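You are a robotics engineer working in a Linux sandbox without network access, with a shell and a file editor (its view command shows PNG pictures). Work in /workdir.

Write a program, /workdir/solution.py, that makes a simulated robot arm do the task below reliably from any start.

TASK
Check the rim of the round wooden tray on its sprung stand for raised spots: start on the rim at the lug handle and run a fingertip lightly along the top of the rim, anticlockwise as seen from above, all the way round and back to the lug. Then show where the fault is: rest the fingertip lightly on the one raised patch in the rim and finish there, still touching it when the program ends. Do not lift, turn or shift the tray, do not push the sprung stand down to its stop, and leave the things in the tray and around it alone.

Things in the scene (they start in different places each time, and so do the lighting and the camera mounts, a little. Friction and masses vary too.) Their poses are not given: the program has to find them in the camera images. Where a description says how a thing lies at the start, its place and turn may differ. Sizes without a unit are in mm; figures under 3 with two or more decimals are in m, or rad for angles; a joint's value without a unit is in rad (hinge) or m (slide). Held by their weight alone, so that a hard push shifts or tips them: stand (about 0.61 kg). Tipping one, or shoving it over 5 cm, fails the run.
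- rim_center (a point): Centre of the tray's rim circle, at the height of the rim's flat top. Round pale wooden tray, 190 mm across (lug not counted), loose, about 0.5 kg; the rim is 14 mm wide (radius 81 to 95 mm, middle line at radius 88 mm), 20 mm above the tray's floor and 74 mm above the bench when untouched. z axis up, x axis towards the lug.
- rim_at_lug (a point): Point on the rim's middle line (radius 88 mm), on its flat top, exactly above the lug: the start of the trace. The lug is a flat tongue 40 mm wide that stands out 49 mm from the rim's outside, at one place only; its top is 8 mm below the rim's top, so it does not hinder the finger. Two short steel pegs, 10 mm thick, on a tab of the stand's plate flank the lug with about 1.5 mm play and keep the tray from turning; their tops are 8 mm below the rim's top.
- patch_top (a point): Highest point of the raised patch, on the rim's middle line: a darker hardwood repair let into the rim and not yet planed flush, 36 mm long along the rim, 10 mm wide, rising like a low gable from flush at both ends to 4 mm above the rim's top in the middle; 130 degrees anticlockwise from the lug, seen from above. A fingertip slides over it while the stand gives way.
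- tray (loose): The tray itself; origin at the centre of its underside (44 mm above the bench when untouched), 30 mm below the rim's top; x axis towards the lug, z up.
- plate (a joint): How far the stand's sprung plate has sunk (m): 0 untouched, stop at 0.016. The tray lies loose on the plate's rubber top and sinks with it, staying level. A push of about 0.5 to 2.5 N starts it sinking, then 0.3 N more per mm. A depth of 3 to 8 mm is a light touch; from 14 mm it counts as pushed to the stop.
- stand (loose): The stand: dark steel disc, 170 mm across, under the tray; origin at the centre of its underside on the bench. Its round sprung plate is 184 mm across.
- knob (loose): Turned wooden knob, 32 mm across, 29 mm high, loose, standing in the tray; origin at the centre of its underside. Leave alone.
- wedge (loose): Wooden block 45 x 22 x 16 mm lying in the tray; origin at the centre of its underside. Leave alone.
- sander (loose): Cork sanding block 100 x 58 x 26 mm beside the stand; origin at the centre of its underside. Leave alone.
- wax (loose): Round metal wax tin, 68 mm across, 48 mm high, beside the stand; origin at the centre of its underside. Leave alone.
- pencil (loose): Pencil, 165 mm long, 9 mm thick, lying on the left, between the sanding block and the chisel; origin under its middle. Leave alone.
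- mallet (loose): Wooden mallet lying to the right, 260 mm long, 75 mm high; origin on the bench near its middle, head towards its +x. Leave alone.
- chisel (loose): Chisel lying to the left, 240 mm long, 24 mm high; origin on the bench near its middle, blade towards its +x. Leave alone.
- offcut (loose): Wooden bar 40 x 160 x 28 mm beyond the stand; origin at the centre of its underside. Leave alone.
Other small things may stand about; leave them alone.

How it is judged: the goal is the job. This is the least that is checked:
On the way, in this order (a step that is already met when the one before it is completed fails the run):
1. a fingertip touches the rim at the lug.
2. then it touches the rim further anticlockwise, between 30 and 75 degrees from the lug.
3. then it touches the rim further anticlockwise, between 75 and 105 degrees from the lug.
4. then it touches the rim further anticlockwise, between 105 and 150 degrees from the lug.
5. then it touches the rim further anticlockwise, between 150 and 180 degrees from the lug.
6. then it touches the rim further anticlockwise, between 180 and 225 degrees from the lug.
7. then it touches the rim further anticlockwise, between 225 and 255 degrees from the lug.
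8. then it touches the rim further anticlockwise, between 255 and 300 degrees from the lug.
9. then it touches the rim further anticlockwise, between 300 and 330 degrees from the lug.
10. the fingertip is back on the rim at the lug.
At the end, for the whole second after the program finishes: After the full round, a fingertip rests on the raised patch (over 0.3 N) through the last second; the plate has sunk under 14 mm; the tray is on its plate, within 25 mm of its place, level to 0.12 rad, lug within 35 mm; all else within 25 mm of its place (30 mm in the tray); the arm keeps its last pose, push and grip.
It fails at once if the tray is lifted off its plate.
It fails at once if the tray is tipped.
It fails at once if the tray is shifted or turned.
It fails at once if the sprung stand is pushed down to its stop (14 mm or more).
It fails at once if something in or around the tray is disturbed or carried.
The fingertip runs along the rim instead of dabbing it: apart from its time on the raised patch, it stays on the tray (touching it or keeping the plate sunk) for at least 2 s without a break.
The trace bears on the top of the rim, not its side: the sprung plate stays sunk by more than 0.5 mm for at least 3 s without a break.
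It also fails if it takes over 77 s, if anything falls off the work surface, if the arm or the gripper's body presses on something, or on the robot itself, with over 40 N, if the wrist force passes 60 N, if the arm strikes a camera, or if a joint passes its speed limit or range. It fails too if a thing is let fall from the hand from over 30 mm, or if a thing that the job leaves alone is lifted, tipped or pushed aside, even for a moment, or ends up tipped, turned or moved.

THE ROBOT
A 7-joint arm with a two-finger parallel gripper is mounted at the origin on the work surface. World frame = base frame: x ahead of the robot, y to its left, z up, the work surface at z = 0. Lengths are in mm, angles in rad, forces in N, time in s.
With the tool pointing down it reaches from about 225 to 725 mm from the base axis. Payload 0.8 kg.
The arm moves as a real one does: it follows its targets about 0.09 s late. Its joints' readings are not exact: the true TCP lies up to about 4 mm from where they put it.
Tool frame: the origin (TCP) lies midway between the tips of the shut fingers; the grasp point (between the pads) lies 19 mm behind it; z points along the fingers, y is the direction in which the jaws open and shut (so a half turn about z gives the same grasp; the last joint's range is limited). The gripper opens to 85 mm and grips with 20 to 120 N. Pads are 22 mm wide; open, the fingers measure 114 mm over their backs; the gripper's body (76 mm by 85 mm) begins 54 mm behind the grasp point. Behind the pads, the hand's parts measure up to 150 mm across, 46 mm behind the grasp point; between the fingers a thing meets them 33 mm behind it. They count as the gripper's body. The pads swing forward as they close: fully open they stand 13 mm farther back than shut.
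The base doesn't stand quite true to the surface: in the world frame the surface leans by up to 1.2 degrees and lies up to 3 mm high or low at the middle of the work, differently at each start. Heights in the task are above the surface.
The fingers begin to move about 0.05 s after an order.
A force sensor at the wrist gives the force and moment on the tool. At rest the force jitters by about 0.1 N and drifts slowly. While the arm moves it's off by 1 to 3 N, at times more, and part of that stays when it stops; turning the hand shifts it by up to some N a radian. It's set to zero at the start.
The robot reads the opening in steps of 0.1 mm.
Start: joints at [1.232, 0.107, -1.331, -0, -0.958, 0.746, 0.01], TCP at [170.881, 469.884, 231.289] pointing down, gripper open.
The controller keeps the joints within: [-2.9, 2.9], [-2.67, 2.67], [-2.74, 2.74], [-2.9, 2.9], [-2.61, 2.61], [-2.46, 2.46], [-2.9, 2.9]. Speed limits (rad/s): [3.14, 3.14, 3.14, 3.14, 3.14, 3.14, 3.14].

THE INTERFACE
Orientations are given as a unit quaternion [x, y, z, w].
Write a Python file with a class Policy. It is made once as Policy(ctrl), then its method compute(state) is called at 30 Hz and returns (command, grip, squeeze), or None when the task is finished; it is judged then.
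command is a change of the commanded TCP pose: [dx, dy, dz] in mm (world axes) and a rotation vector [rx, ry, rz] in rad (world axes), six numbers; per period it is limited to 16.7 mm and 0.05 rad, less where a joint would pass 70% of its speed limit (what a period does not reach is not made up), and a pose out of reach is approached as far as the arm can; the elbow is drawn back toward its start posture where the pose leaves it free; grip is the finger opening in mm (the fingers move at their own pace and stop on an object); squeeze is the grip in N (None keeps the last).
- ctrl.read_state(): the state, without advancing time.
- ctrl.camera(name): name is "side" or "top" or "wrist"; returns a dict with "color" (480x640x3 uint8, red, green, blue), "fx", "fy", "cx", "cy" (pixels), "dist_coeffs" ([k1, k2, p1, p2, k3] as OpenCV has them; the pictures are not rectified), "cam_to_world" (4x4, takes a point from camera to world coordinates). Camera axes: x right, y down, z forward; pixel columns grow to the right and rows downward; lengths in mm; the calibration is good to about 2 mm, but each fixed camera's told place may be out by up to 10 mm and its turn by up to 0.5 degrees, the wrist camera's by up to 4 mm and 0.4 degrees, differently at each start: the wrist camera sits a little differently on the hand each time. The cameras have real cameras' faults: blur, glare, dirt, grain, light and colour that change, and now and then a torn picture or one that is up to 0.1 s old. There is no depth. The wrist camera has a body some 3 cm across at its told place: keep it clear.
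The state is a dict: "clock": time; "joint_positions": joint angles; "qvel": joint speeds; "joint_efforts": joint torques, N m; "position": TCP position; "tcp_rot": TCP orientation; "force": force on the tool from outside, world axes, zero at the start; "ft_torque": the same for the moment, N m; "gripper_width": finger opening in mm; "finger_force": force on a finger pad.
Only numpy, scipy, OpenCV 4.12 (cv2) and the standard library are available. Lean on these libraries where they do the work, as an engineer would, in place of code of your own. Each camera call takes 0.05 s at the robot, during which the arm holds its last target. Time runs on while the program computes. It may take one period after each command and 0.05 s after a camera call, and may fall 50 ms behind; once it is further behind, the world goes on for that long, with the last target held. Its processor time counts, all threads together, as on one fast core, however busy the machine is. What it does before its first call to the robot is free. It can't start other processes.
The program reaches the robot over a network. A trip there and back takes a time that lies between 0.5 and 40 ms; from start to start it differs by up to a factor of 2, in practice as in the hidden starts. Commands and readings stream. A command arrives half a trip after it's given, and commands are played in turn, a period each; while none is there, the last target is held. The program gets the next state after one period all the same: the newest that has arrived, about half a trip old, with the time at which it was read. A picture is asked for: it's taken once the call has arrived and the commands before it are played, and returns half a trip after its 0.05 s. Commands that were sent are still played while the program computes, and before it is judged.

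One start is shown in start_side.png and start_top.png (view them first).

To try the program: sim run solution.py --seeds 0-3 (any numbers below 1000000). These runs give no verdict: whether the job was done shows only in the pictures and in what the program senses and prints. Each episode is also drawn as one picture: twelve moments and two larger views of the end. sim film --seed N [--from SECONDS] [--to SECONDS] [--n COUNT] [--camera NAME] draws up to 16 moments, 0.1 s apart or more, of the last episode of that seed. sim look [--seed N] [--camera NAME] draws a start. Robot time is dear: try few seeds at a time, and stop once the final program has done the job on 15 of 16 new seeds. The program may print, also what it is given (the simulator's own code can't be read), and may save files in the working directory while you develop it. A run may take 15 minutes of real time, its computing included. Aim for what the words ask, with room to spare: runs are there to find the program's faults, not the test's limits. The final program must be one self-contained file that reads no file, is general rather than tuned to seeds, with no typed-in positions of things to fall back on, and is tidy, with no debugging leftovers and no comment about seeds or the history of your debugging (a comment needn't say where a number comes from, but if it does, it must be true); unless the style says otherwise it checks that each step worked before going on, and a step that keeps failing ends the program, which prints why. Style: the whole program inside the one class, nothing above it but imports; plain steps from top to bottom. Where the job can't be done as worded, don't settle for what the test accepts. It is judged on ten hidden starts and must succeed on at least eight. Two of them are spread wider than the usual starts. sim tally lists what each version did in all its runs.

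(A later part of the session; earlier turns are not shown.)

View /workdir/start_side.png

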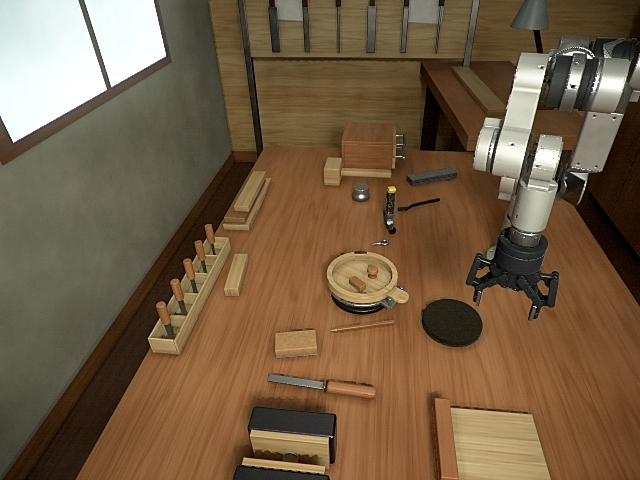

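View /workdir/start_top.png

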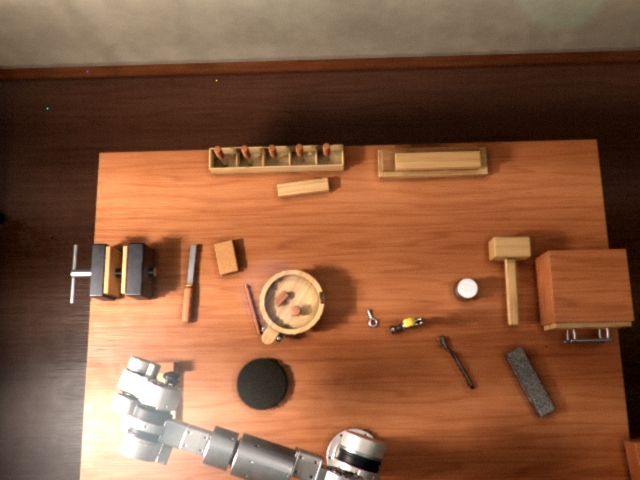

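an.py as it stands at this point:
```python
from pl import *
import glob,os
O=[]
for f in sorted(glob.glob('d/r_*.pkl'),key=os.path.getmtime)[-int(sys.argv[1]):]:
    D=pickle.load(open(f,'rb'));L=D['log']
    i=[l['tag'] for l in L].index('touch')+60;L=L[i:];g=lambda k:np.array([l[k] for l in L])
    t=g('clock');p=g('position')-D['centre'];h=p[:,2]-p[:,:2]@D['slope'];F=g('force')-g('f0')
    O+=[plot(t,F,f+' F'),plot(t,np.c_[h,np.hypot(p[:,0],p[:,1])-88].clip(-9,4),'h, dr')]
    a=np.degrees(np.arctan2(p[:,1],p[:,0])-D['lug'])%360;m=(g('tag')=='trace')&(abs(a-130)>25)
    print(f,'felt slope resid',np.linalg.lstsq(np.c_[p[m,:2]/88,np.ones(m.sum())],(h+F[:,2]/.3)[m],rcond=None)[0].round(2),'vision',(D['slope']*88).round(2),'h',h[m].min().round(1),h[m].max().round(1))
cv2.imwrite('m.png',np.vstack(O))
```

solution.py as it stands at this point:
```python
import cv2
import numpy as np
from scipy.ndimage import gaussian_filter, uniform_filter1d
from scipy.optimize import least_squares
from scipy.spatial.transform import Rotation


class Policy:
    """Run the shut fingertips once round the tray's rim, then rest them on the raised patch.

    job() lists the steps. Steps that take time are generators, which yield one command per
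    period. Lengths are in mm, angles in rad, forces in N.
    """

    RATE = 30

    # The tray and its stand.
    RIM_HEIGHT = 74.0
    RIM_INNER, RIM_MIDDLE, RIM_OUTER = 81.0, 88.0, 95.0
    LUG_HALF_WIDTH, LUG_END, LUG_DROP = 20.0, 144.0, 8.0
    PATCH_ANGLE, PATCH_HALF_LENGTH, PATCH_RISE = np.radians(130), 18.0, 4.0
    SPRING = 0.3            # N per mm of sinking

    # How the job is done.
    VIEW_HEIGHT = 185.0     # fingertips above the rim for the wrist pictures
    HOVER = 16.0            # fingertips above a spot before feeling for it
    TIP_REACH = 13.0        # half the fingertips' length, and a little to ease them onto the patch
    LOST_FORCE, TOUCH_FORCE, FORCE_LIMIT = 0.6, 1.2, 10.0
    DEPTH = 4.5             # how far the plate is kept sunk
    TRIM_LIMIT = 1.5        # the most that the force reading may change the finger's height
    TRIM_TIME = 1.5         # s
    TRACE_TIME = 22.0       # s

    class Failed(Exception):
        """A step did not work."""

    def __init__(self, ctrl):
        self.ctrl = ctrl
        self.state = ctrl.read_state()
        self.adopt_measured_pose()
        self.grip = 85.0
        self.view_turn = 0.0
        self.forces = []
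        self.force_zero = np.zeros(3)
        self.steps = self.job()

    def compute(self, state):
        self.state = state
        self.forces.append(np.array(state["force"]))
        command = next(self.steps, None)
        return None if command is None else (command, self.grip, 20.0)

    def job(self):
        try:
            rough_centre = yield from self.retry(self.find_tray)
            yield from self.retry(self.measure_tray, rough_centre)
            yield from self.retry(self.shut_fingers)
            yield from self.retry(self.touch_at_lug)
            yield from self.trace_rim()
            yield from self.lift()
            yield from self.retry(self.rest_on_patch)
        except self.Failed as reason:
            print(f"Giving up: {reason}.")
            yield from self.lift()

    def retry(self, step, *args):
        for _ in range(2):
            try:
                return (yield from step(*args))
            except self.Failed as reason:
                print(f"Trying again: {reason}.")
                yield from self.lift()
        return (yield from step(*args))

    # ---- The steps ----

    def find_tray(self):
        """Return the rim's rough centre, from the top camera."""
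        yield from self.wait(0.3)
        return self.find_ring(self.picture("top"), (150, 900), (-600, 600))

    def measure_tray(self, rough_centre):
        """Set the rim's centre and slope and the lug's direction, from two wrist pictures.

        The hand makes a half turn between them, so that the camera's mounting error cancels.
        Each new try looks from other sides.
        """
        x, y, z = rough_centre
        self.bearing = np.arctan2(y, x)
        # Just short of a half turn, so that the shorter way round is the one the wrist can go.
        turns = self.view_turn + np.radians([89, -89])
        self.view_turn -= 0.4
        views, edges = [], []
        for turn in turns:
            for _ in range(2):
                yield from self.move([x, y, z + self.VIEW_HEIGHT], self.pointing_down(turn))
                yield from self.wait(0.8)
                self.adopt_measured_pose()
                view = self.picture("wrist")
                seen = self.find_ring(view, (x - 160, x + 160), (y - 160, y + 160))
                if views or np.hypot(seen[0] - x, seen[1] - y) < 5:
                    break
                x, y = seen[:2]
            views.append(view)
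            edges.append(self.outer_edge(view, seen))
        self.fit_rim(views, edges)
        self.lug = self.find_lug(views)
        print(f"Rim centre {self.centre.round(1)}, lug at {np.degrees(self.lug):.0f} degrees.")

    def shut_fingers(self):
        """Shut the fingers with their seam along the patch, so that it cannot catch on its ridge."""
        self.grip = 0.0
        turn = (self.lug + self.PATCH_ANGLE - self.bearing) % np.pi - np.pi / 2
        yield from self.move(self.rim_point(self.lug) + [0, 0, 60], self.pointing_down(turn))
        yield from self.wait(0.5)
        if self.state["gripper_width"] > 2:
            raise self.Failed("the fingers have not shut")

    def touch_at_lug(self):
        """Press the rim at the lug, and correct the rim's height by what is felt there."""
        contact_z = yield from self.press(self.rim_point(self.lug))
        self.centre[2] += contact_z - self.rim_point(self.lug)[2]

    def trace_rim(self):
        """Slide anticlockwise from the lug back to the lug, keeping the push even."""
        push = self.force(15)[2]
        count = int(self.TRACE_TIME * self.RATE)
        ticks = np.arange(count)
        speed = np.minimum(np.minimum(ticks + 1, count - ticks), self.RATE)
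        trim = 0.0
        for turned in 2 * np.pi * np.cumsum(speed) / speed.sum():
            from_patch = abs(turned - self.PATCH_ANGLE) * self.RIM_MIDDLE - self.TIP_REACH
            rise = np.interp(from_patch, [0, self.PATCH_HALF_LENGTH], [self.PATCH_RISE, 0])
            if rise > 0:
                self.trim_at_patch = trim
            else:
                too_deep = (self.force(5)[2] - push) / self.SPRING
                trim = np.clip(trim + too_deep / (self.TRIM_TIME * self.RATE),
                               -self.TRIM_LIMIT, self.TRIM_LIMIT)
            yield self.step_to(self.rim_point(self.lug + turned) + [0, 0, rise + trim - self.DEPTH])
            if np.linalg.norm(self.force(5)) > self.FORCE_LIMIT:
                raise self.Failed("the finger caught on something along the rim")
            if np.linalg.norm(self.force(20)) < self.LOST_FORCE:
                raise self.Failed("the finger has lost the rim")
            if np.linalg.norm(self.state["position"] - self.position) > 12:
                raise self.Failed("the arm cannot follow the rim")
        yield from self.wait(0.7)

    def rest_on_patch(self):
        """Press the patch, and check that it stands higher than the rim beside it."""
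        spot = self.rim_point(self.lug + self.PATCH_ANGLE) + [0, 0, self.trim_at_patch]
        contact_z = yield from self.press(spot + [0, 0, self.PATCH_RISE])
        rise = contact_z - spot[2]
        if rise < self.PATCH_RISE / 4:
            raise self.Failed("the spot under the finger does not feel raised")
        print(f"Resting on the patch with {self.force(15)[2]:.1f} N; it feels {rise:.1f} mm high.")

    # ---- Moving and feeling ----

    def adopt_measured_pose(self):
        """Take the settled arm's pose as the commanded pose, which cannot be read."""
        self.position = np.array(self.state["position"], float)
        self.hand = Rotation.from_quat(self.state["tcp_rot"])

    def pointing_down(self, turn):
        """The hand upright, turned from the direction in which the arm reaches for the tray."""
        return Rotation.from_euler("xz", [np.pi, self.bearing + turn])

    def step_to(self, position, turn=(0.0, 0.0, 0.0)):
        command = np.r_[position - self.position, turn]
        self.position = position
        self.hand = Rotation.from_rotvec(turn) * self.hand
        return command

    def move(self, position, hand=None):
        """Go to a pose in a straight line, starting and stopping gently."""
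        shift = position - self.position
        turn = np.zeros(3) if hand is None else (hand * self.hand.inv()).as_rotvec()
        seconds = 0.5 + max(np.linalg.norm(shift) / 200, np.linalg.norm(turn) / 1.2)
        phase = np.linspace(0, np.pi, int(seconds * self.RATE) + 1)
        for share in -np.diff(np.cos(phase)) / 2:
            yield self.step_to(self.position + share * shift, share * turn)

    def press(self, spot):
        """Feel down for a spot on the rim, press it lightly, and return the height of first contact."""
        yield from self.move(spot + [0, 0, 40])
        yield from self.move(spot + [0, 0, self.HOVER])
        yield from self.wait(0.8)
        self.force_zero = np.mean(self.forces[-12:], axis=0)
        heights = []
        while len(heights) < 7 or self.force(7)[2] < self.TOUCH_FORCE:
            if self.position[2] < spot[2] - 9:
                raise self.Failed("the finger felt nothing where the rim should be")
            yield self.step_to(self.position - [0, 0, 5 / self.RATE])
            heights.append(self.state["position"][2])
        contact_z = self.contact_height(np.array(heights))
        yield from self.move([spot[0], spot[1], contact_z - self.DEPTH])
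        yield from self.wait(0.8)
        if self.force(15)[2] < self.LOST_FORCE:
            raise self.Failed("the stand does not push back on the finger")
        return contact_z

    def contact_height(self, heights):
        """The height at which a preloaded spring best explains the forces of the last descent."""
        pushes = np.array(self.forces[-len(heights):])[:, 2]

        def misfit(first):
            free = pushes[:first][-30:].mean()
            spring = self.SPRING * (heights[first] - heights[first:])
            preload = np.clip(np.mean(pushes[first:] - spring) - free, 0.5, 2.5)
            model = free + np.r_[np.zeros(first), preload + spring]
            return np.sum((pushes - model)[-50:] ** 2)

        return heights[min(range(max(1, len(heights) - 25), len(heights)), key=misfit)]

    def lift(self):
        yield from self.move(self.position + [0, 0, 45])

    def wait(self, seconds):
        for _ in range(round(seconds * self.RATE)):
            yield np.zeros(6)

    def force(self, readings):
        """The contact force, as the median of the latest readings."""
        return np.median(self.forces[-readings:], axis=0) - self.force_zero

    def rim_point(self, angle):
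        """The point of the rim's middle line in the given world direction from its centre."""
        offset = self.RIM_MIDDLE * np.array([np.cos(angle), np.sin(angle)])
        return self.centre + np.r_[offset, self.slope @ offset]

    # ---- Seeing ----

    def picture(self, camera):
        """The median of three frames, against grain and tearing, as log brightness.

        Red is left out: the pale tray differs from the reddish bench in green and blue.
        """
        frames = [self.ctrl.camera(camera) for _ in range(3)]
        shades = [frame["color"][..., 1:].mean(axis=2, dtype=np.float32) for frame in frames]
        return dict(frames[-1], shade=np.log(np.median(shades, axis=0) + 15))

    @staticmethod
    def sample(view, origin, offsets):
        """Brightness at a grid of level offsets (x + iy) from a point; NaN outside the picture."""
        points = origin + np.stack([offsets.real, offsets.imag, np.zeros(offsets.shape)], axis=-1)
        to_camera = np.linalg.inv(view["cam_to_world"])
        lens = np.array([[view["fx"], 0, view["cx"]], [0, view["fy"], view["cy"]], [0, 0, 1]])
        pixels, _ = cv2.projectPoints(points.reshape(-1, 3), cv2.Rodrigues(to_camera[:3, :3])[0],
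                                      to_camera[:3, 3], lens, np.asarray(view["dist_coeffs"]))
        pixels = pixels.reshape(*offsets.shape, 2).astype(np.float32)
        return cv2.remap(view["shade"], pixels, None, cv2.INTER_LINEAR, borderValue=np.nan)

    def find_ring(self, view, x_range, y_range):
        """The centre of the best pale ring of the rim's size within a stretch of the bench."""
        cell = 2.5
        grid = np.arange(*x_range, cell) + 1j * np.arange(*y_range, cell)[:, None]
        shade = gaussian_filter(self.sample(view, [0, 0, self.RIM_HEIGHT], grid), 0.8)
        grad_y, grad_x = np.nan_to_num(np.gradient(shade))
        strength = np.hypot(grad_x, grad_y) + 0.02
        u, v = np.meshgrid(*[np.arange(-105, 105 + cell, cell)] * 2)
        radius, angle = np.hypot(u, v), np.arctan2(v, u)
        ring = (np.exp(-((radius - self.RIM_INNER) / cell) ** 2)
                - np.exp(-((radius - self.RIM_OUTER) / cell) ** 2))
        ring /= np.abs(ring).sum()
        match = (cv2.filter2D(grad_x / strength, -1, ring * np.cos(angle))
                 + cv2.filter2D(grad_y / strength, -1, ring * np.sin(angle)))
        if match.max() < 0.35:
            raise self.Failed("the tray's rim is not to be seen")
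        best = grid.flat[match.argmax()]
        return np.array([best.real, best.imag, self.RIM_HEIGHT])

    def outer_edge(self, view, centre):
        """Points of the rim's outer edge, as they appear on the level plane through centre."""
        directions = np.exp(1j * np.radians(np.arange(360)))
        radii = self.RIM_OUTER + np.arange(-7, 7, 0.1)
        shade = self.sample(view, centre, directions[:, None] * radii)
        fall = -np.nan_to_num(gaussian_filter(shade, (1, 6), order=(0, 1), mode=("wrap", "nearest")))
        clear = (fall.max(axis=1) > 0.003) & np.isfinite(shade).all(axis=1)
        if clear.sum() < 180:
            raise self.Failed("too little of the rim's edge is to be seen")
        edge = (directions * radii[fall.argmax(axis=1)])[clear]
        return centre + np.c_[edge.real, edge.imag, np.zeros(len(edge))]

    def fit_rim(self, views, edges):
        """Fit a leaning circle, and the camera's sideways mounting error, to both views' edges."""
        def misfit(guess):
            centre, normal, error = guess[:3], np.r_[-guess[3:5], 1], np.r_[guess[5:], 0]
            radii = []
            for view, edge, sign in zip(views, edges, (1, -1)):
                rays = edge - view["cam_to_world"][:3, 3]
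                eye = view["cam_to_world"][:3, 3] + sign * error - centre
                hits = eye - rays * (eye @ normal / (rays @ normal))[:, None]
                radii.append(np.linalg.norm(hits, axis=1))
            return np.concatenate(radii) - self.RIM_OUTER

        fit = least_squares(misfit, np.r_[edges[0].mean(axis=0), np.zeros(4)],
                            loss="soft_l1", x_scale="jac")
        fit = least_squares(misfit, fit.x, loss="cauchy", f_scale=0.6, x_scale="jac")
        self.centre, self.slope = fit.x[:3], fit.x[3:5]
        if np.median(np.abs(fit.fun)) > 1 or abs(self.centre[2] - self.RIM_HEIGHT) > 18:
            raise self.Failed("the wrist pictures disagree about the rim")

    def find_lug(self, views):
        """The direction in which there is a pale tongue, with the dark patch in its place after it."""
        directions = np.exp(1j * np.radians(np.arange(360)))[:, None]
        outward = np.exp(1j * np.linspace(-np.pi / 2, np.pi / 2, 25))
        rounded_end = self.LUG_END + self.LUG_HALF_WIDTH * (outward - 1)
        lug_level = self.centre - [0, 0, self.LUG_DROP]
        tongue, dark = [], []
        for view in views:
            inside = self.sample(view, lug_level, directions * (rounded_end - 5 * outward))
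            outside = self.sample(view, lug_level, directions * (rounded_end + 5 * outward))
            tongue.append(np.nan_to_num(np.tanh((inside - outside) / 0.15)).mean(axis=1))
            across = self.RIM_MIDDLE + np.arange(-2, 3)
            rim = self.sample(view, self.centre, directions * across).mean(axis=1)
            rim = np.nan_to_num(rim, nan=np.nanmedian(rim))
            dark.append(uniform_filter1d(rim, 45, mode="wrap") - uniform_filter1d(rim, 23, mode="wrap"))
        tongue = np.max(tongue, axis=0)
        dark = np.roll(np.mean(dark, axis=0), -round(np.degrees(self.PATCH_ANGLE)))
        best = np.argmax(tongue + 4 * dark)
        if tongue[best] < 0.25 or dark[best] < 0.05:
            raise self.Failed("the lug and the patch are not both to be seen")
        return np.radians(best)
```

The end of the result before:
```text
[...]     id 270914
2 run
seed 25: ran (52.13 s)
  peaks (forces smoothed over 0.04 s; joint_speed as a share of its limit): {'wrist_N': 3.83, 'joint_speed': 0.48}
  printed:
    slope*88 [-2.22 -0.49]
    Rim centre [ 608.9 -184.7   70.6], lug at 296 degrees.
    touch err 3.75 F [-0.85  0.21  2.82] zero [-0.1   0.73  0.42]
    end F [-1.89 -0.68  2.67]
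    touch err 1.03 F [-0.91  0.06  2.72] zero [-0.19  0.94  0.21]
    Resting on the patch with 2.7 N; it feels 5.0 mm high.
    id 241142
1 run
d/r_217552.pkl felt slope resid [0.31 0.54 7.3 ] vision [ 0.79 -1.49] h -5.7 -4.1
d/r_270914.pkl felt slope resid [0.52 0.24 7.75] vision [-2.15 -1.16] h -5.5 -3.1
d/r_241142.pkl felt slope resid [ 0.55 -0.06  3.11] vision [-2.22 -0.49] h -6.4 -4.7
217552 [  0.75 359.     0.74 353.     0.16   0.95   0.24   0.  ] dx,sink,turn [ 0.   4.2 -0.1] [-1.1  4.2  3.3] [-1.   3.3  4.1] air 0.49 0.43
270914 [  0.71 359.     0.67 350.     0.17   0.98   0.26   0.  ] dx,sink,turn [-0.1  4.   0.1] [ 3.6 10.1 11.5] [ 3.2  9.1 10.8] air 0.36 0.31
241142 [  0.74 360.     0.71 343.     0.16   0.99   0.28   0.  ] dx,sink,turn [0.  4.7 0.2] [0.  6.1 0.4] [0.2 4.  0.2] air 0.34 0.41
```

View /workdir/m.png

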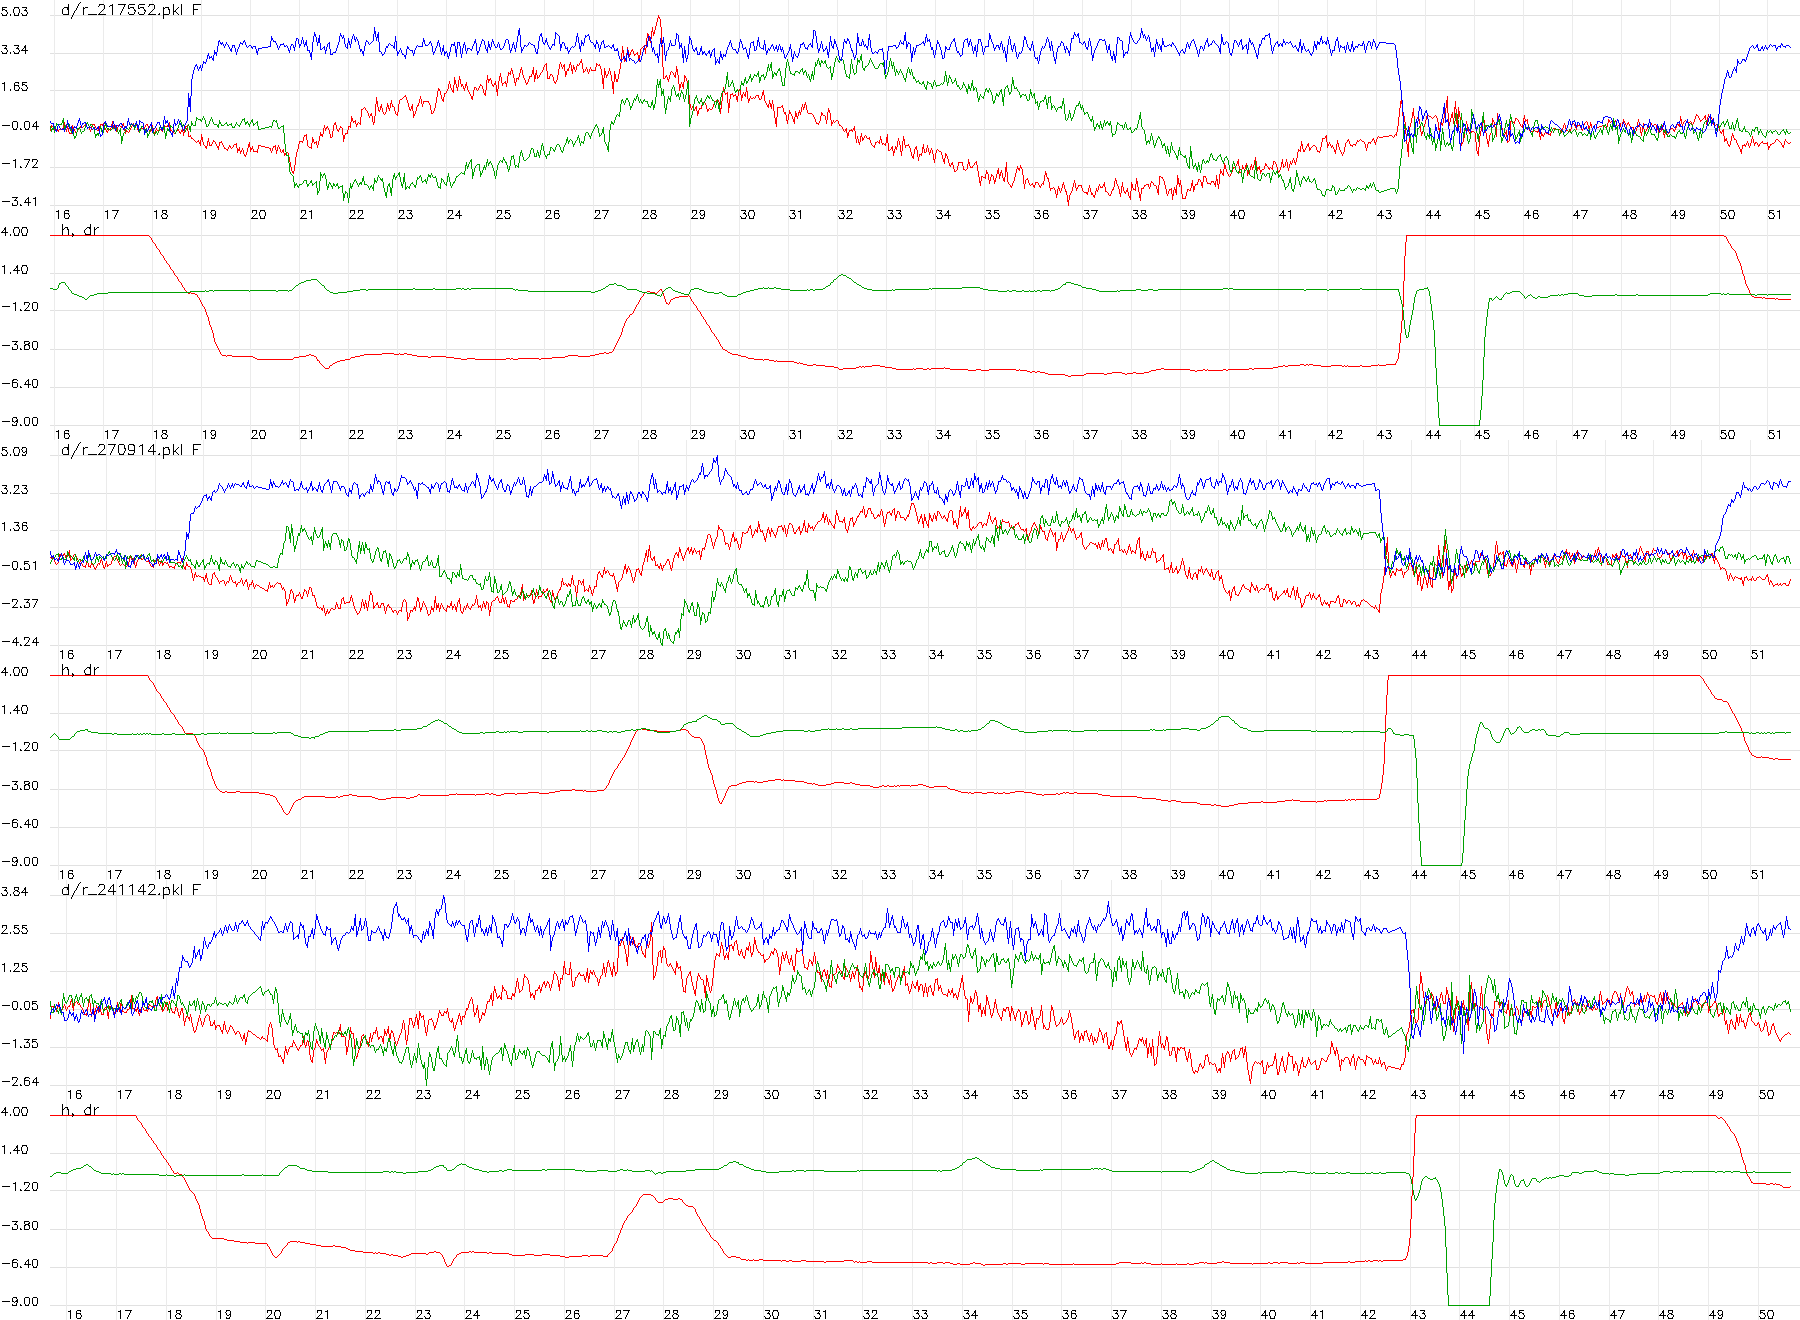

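```bash
cd /workdir; python3 - <<'E'
s=open('solution.py').read()
def r(a,b):
    global s
    assert s.count(a)==1,a
    s=s.replace(a,b)
def between(a,b,new): r(s[s.index(a):s.index(b)],new)
between("    TIP_REACH","    class Failed",'''    TIP_HALF_LENGTH = 11.0
    LOST_FORCE, TOUCH_FORCE, FORCE_LIMIT = 0.6, 1.2, 10.0
    DEPTH = 4.5             # how far the plate is kept sunk
    CLIMB_FORCE = 2.0       # the push aimed at while climbing the patch ...
    CLIMB_DEPTH = 1.0       # ... as far as the plate stays sunk by this much
    TRIM_LIMIT = 1.0        # the most that the force reading may change the finger's height
    TRIM_TIME = 1.5         # s
    TRACE_TIME = 10.0       # s

''')
r("        self.view_turn = 0.0\n","        self.looks = 0\n")
between("            yield from self.retry(self.measure_tray","        except self.Failed as reason:\n            print(f\"Giving",'''            yield from self.retry(self.measure_tray, rough_centre)
            yield from self.retry(self.shut_fingers, self.lug)
            yield from self.retry(self.touch_at_lug)
            yield from self.trace_rim()
            yield from self.lift()
            yield from self.check_tray_stayed()
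            yield from self.retry(self.shut_fingers, self.lug + self.PATCH_ANGLE)
            yield from self.retry(self.rest_on_patch)
''')
between("        x, y, z = rough_centre","        views, edges = [], []",'''        x, y = rough_centre[:2]
        self.bearing = np.arctan2(y, x)
        middle = self.bearing + (0.0, -0.3, 0.3)[self.looks % 3]
        quarter = np.copysign(np.pi / 2, self.yaw() - middle)
        self.looks += 1
        self.grip = 85.0
''')
r("for turn in turns:","for yaw in (middle + quarter, middle - quarter):")
r("[x, y, z + self.VIEW_HEIGHT], self.pointing_down(turn))","[x, y, self.RIM_HEIGHT + self.VIEW_HEIGHT], yaw)")
r('''        print(f"Rim centre {self.centre.round(1)}, lug at {np.degrees(self.lug):.0f} degrees.")\n''','')
between("    def shut_fingers","        yield from self.wait(0.5)",'''    def shut_fingers(self, angle):
        """Shut the fingers above a point of the rim, their long side in line with the patch."""
        self.grip = 0.0
        turn = (self.lug + self.PATCH_ANGLE - self.bearing) % np.pi - np.pi / 2
        yield from self.move(self.rim_point(angle) + [0, 0, 60], self.bearing + turn)
''')
between("    def trace_rim","            if np.linalg.norm(self.force(5))",'''    def trace_rim(self):
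        """Slide anticlockwise from the lug back to the lug, keeping the push even.

        Up the patch and over its ridge the full push could drag the stand, so it is eased there.
        """
        push = self.force(15)[2]
        ease = np.clip((push - self.CLIMB_FORCE) / self.SPRING, 0, self.DEPTH - self.CLIMB_DEPTH)
        ridge, foot = self.TIP_HALF_LENGTH, self.TIP_HALF_LENGTH + self.PATCH_HALF_LENGTH
        count = int(self.TRACE_TIME * self.RATE)
        ticks = np.arange(count)
        speed = np.minimum(np.minimum(ticks + 1, count - ticks), self.RATE)
        trim = 0.0
        for turned in 2 * np.pi * np.cumsum(speed) / speed.sum():
            past_patch = (turned - self.PATCH_ANGLE) * self.RIM_MIDDLE
            rise = (np.interp(abs(past_patch), [ridge, foot], [self.PATCH_RISE, 0])
                    + np.interp(past_patch, [-2 * foot, -foot - 4, 0, foot], [0, ease, ease, 0]))
            if -2 * foot < past_patch < foot + 10:
                self.trim_at_patch = trim
            else:
                too_deep = (self.force(5)[2] - push) / self.SPRING
                trim = np.clip(trim + too_deep / (self.TRIM_TIME * self.RATE),
                               -self.TRIM_LIMIT, self.TRIM_LIMIT)
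            yield self.step_to(self.rim_point(self.lug + turned) + [0, 0, rise + trim - self.DEPTH])
''')
r("self.position) > 12","self.position) > 22")
r("    def rest_on_patch",'''    def check_tray_stayed(self):
        """Measure the tray again, keeping the felt height, and compare it with where it was."""
        centre, slope, lug = self.centre, self.slope, self.lug
        yield from self.retry(self.measure_tray, centre)
        self.centre[2], self.slope = centre[2], slope
        shift = np.linalg.norm(self.centre - centre)
        turn = abs(np.angle(np.exp(1j * (self.lug - lug)), deg=True))
        print(f"Round done; the tray moved {shift:.1f} mm and turned {turn:.0f} degrees.")
        if shift > 20 or turn > 15:
            raise self.Failed("the tray was dragged out of its place")

    def rest_on_patch''')
between("    def pointing_down","    def press",'''    def yaw(self):
        x, y, _ = self.hand.apply([1, 0, 0])
        return np.arctan2(y, x)

    def step_to(self, position, hand=None):
        hand = self.hand if hand is None else hand
        command = np.r_[position - self.position, (hand * self.hand.inv()).as_rotvec()]
        self.position, self.hand = position, hand
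        return command

    def move(self, position, yaw=None):
        """Go to a place in a straight line, starting and stopping gently, and end pointing down."""
        start, hand = self.position, self.hand
        shift = position - start
        turn = 0.0 if yaw is None else yaw - self.yaw()
        tilt = (Rotation.from_euler("xz", [np.pi, self.yaw()]) * hand.inv()).as_rotvec()
        seconds = 0.5 + max(np.linalg.norm(shift) / 200, abs(turn) / 1.2)
        phase = np.linspace(0, np.pi, int(seconds * self.RATE) + 1)[1:]
        for share in (1 - np.cos(phase)) / 2:
            change = Rotation.from_euler("z", share * turn) * Rotation.from_rotvec(share * tilt)
            yield self.step_to(start + share * shift, change * hand)

''')
open('solution.py','w').write(s)
E
cat solution.py wrap.txt > dev.py; sim run dev.py --seeds 20-21 | grep -v drawn
sed -i 's/L=L\[i:\];/L=L[i:i+480];/' an.py; python3 an.py 2; python3 an3.py 2
```

View /workdir/m.png

```text
seed 20: ran (49.7 s, 0.09 s of it while the program computed)
  peaks (forces smoothed over 0.04 s; joint_speed as a share of its limit): {'wrist_N': 4.76, 'joint_speed': 0.48}
  printed:
    slope*88 [ 0.78 -1.56]
    touch err 2.21 F [-0.73  0.17  3.55] zero [ 3.18 -0.26  0.27]
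    end F [-0.19 -2.66  3.45]
    slope*88 [ 0.72 -1.44]
    Round done; the tray moved 0.0 mm and turned 0 degrees.
    touch err -0.18 F [-0.71  0.04  3.84] zero [ 3.14 -0.45  0.27]
    Resting on the patch with 3.8 N; it feels 3.8 mm high.
    id 217552
seed 21: ran (49.99 s, 0.1 s of it while the program computed)
  peaks (forces smoothed over 0.04 s; joint_speed as a share of its limit): {'wrist_N': 4.76, 'joint_speed': 0.5}
  printed:
    slope*88 [-2.14 -1.09]
    touch err 2.7 F [-1.32 -0.46  3.58] zero [0.06 0.57 0.25]
    end F [-2.18  1.05  3.52]
    slope*88 [-2.06 -1.17]
    Round done; the tray moved 0.0 mm and turned 0 degrees.
    touch err 0.39 F [-1.67 -0.66  3.68] zero [-0.1   0.59  0.14]
    Resting on the patch with 3.7 N; it feels 4.4 mm high.
    id 270914
2 run
d/r_217552.pkl felt slope resid [0.27 0.37 7.18] vision [ 0.78 -1.56] h -5.5 -1.7
d/r_270914.pkl felt slope resid [0.69 0.25 7.7 ] vision [-2.14 -1.09] h -6.0 -1.7
217552 [  0.75 359.     0.73 356.     0.18   0.96   0.24   0.  ] dx,sink,turn [ 0.   4.2 -0.1] [ 0.   4.2 -0. ] [ 0.1  4.  -0.6] air 0.41 0.35
270914 [  0.71 360.     0.7  358.     0.17   0.97   0.27   0.  ] dx,sink,turn [-0.   4.3 -0.3] [ 0.   4.7 -0.2] [-0.1  4.3 -0.1] air 0.39 0.33
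```

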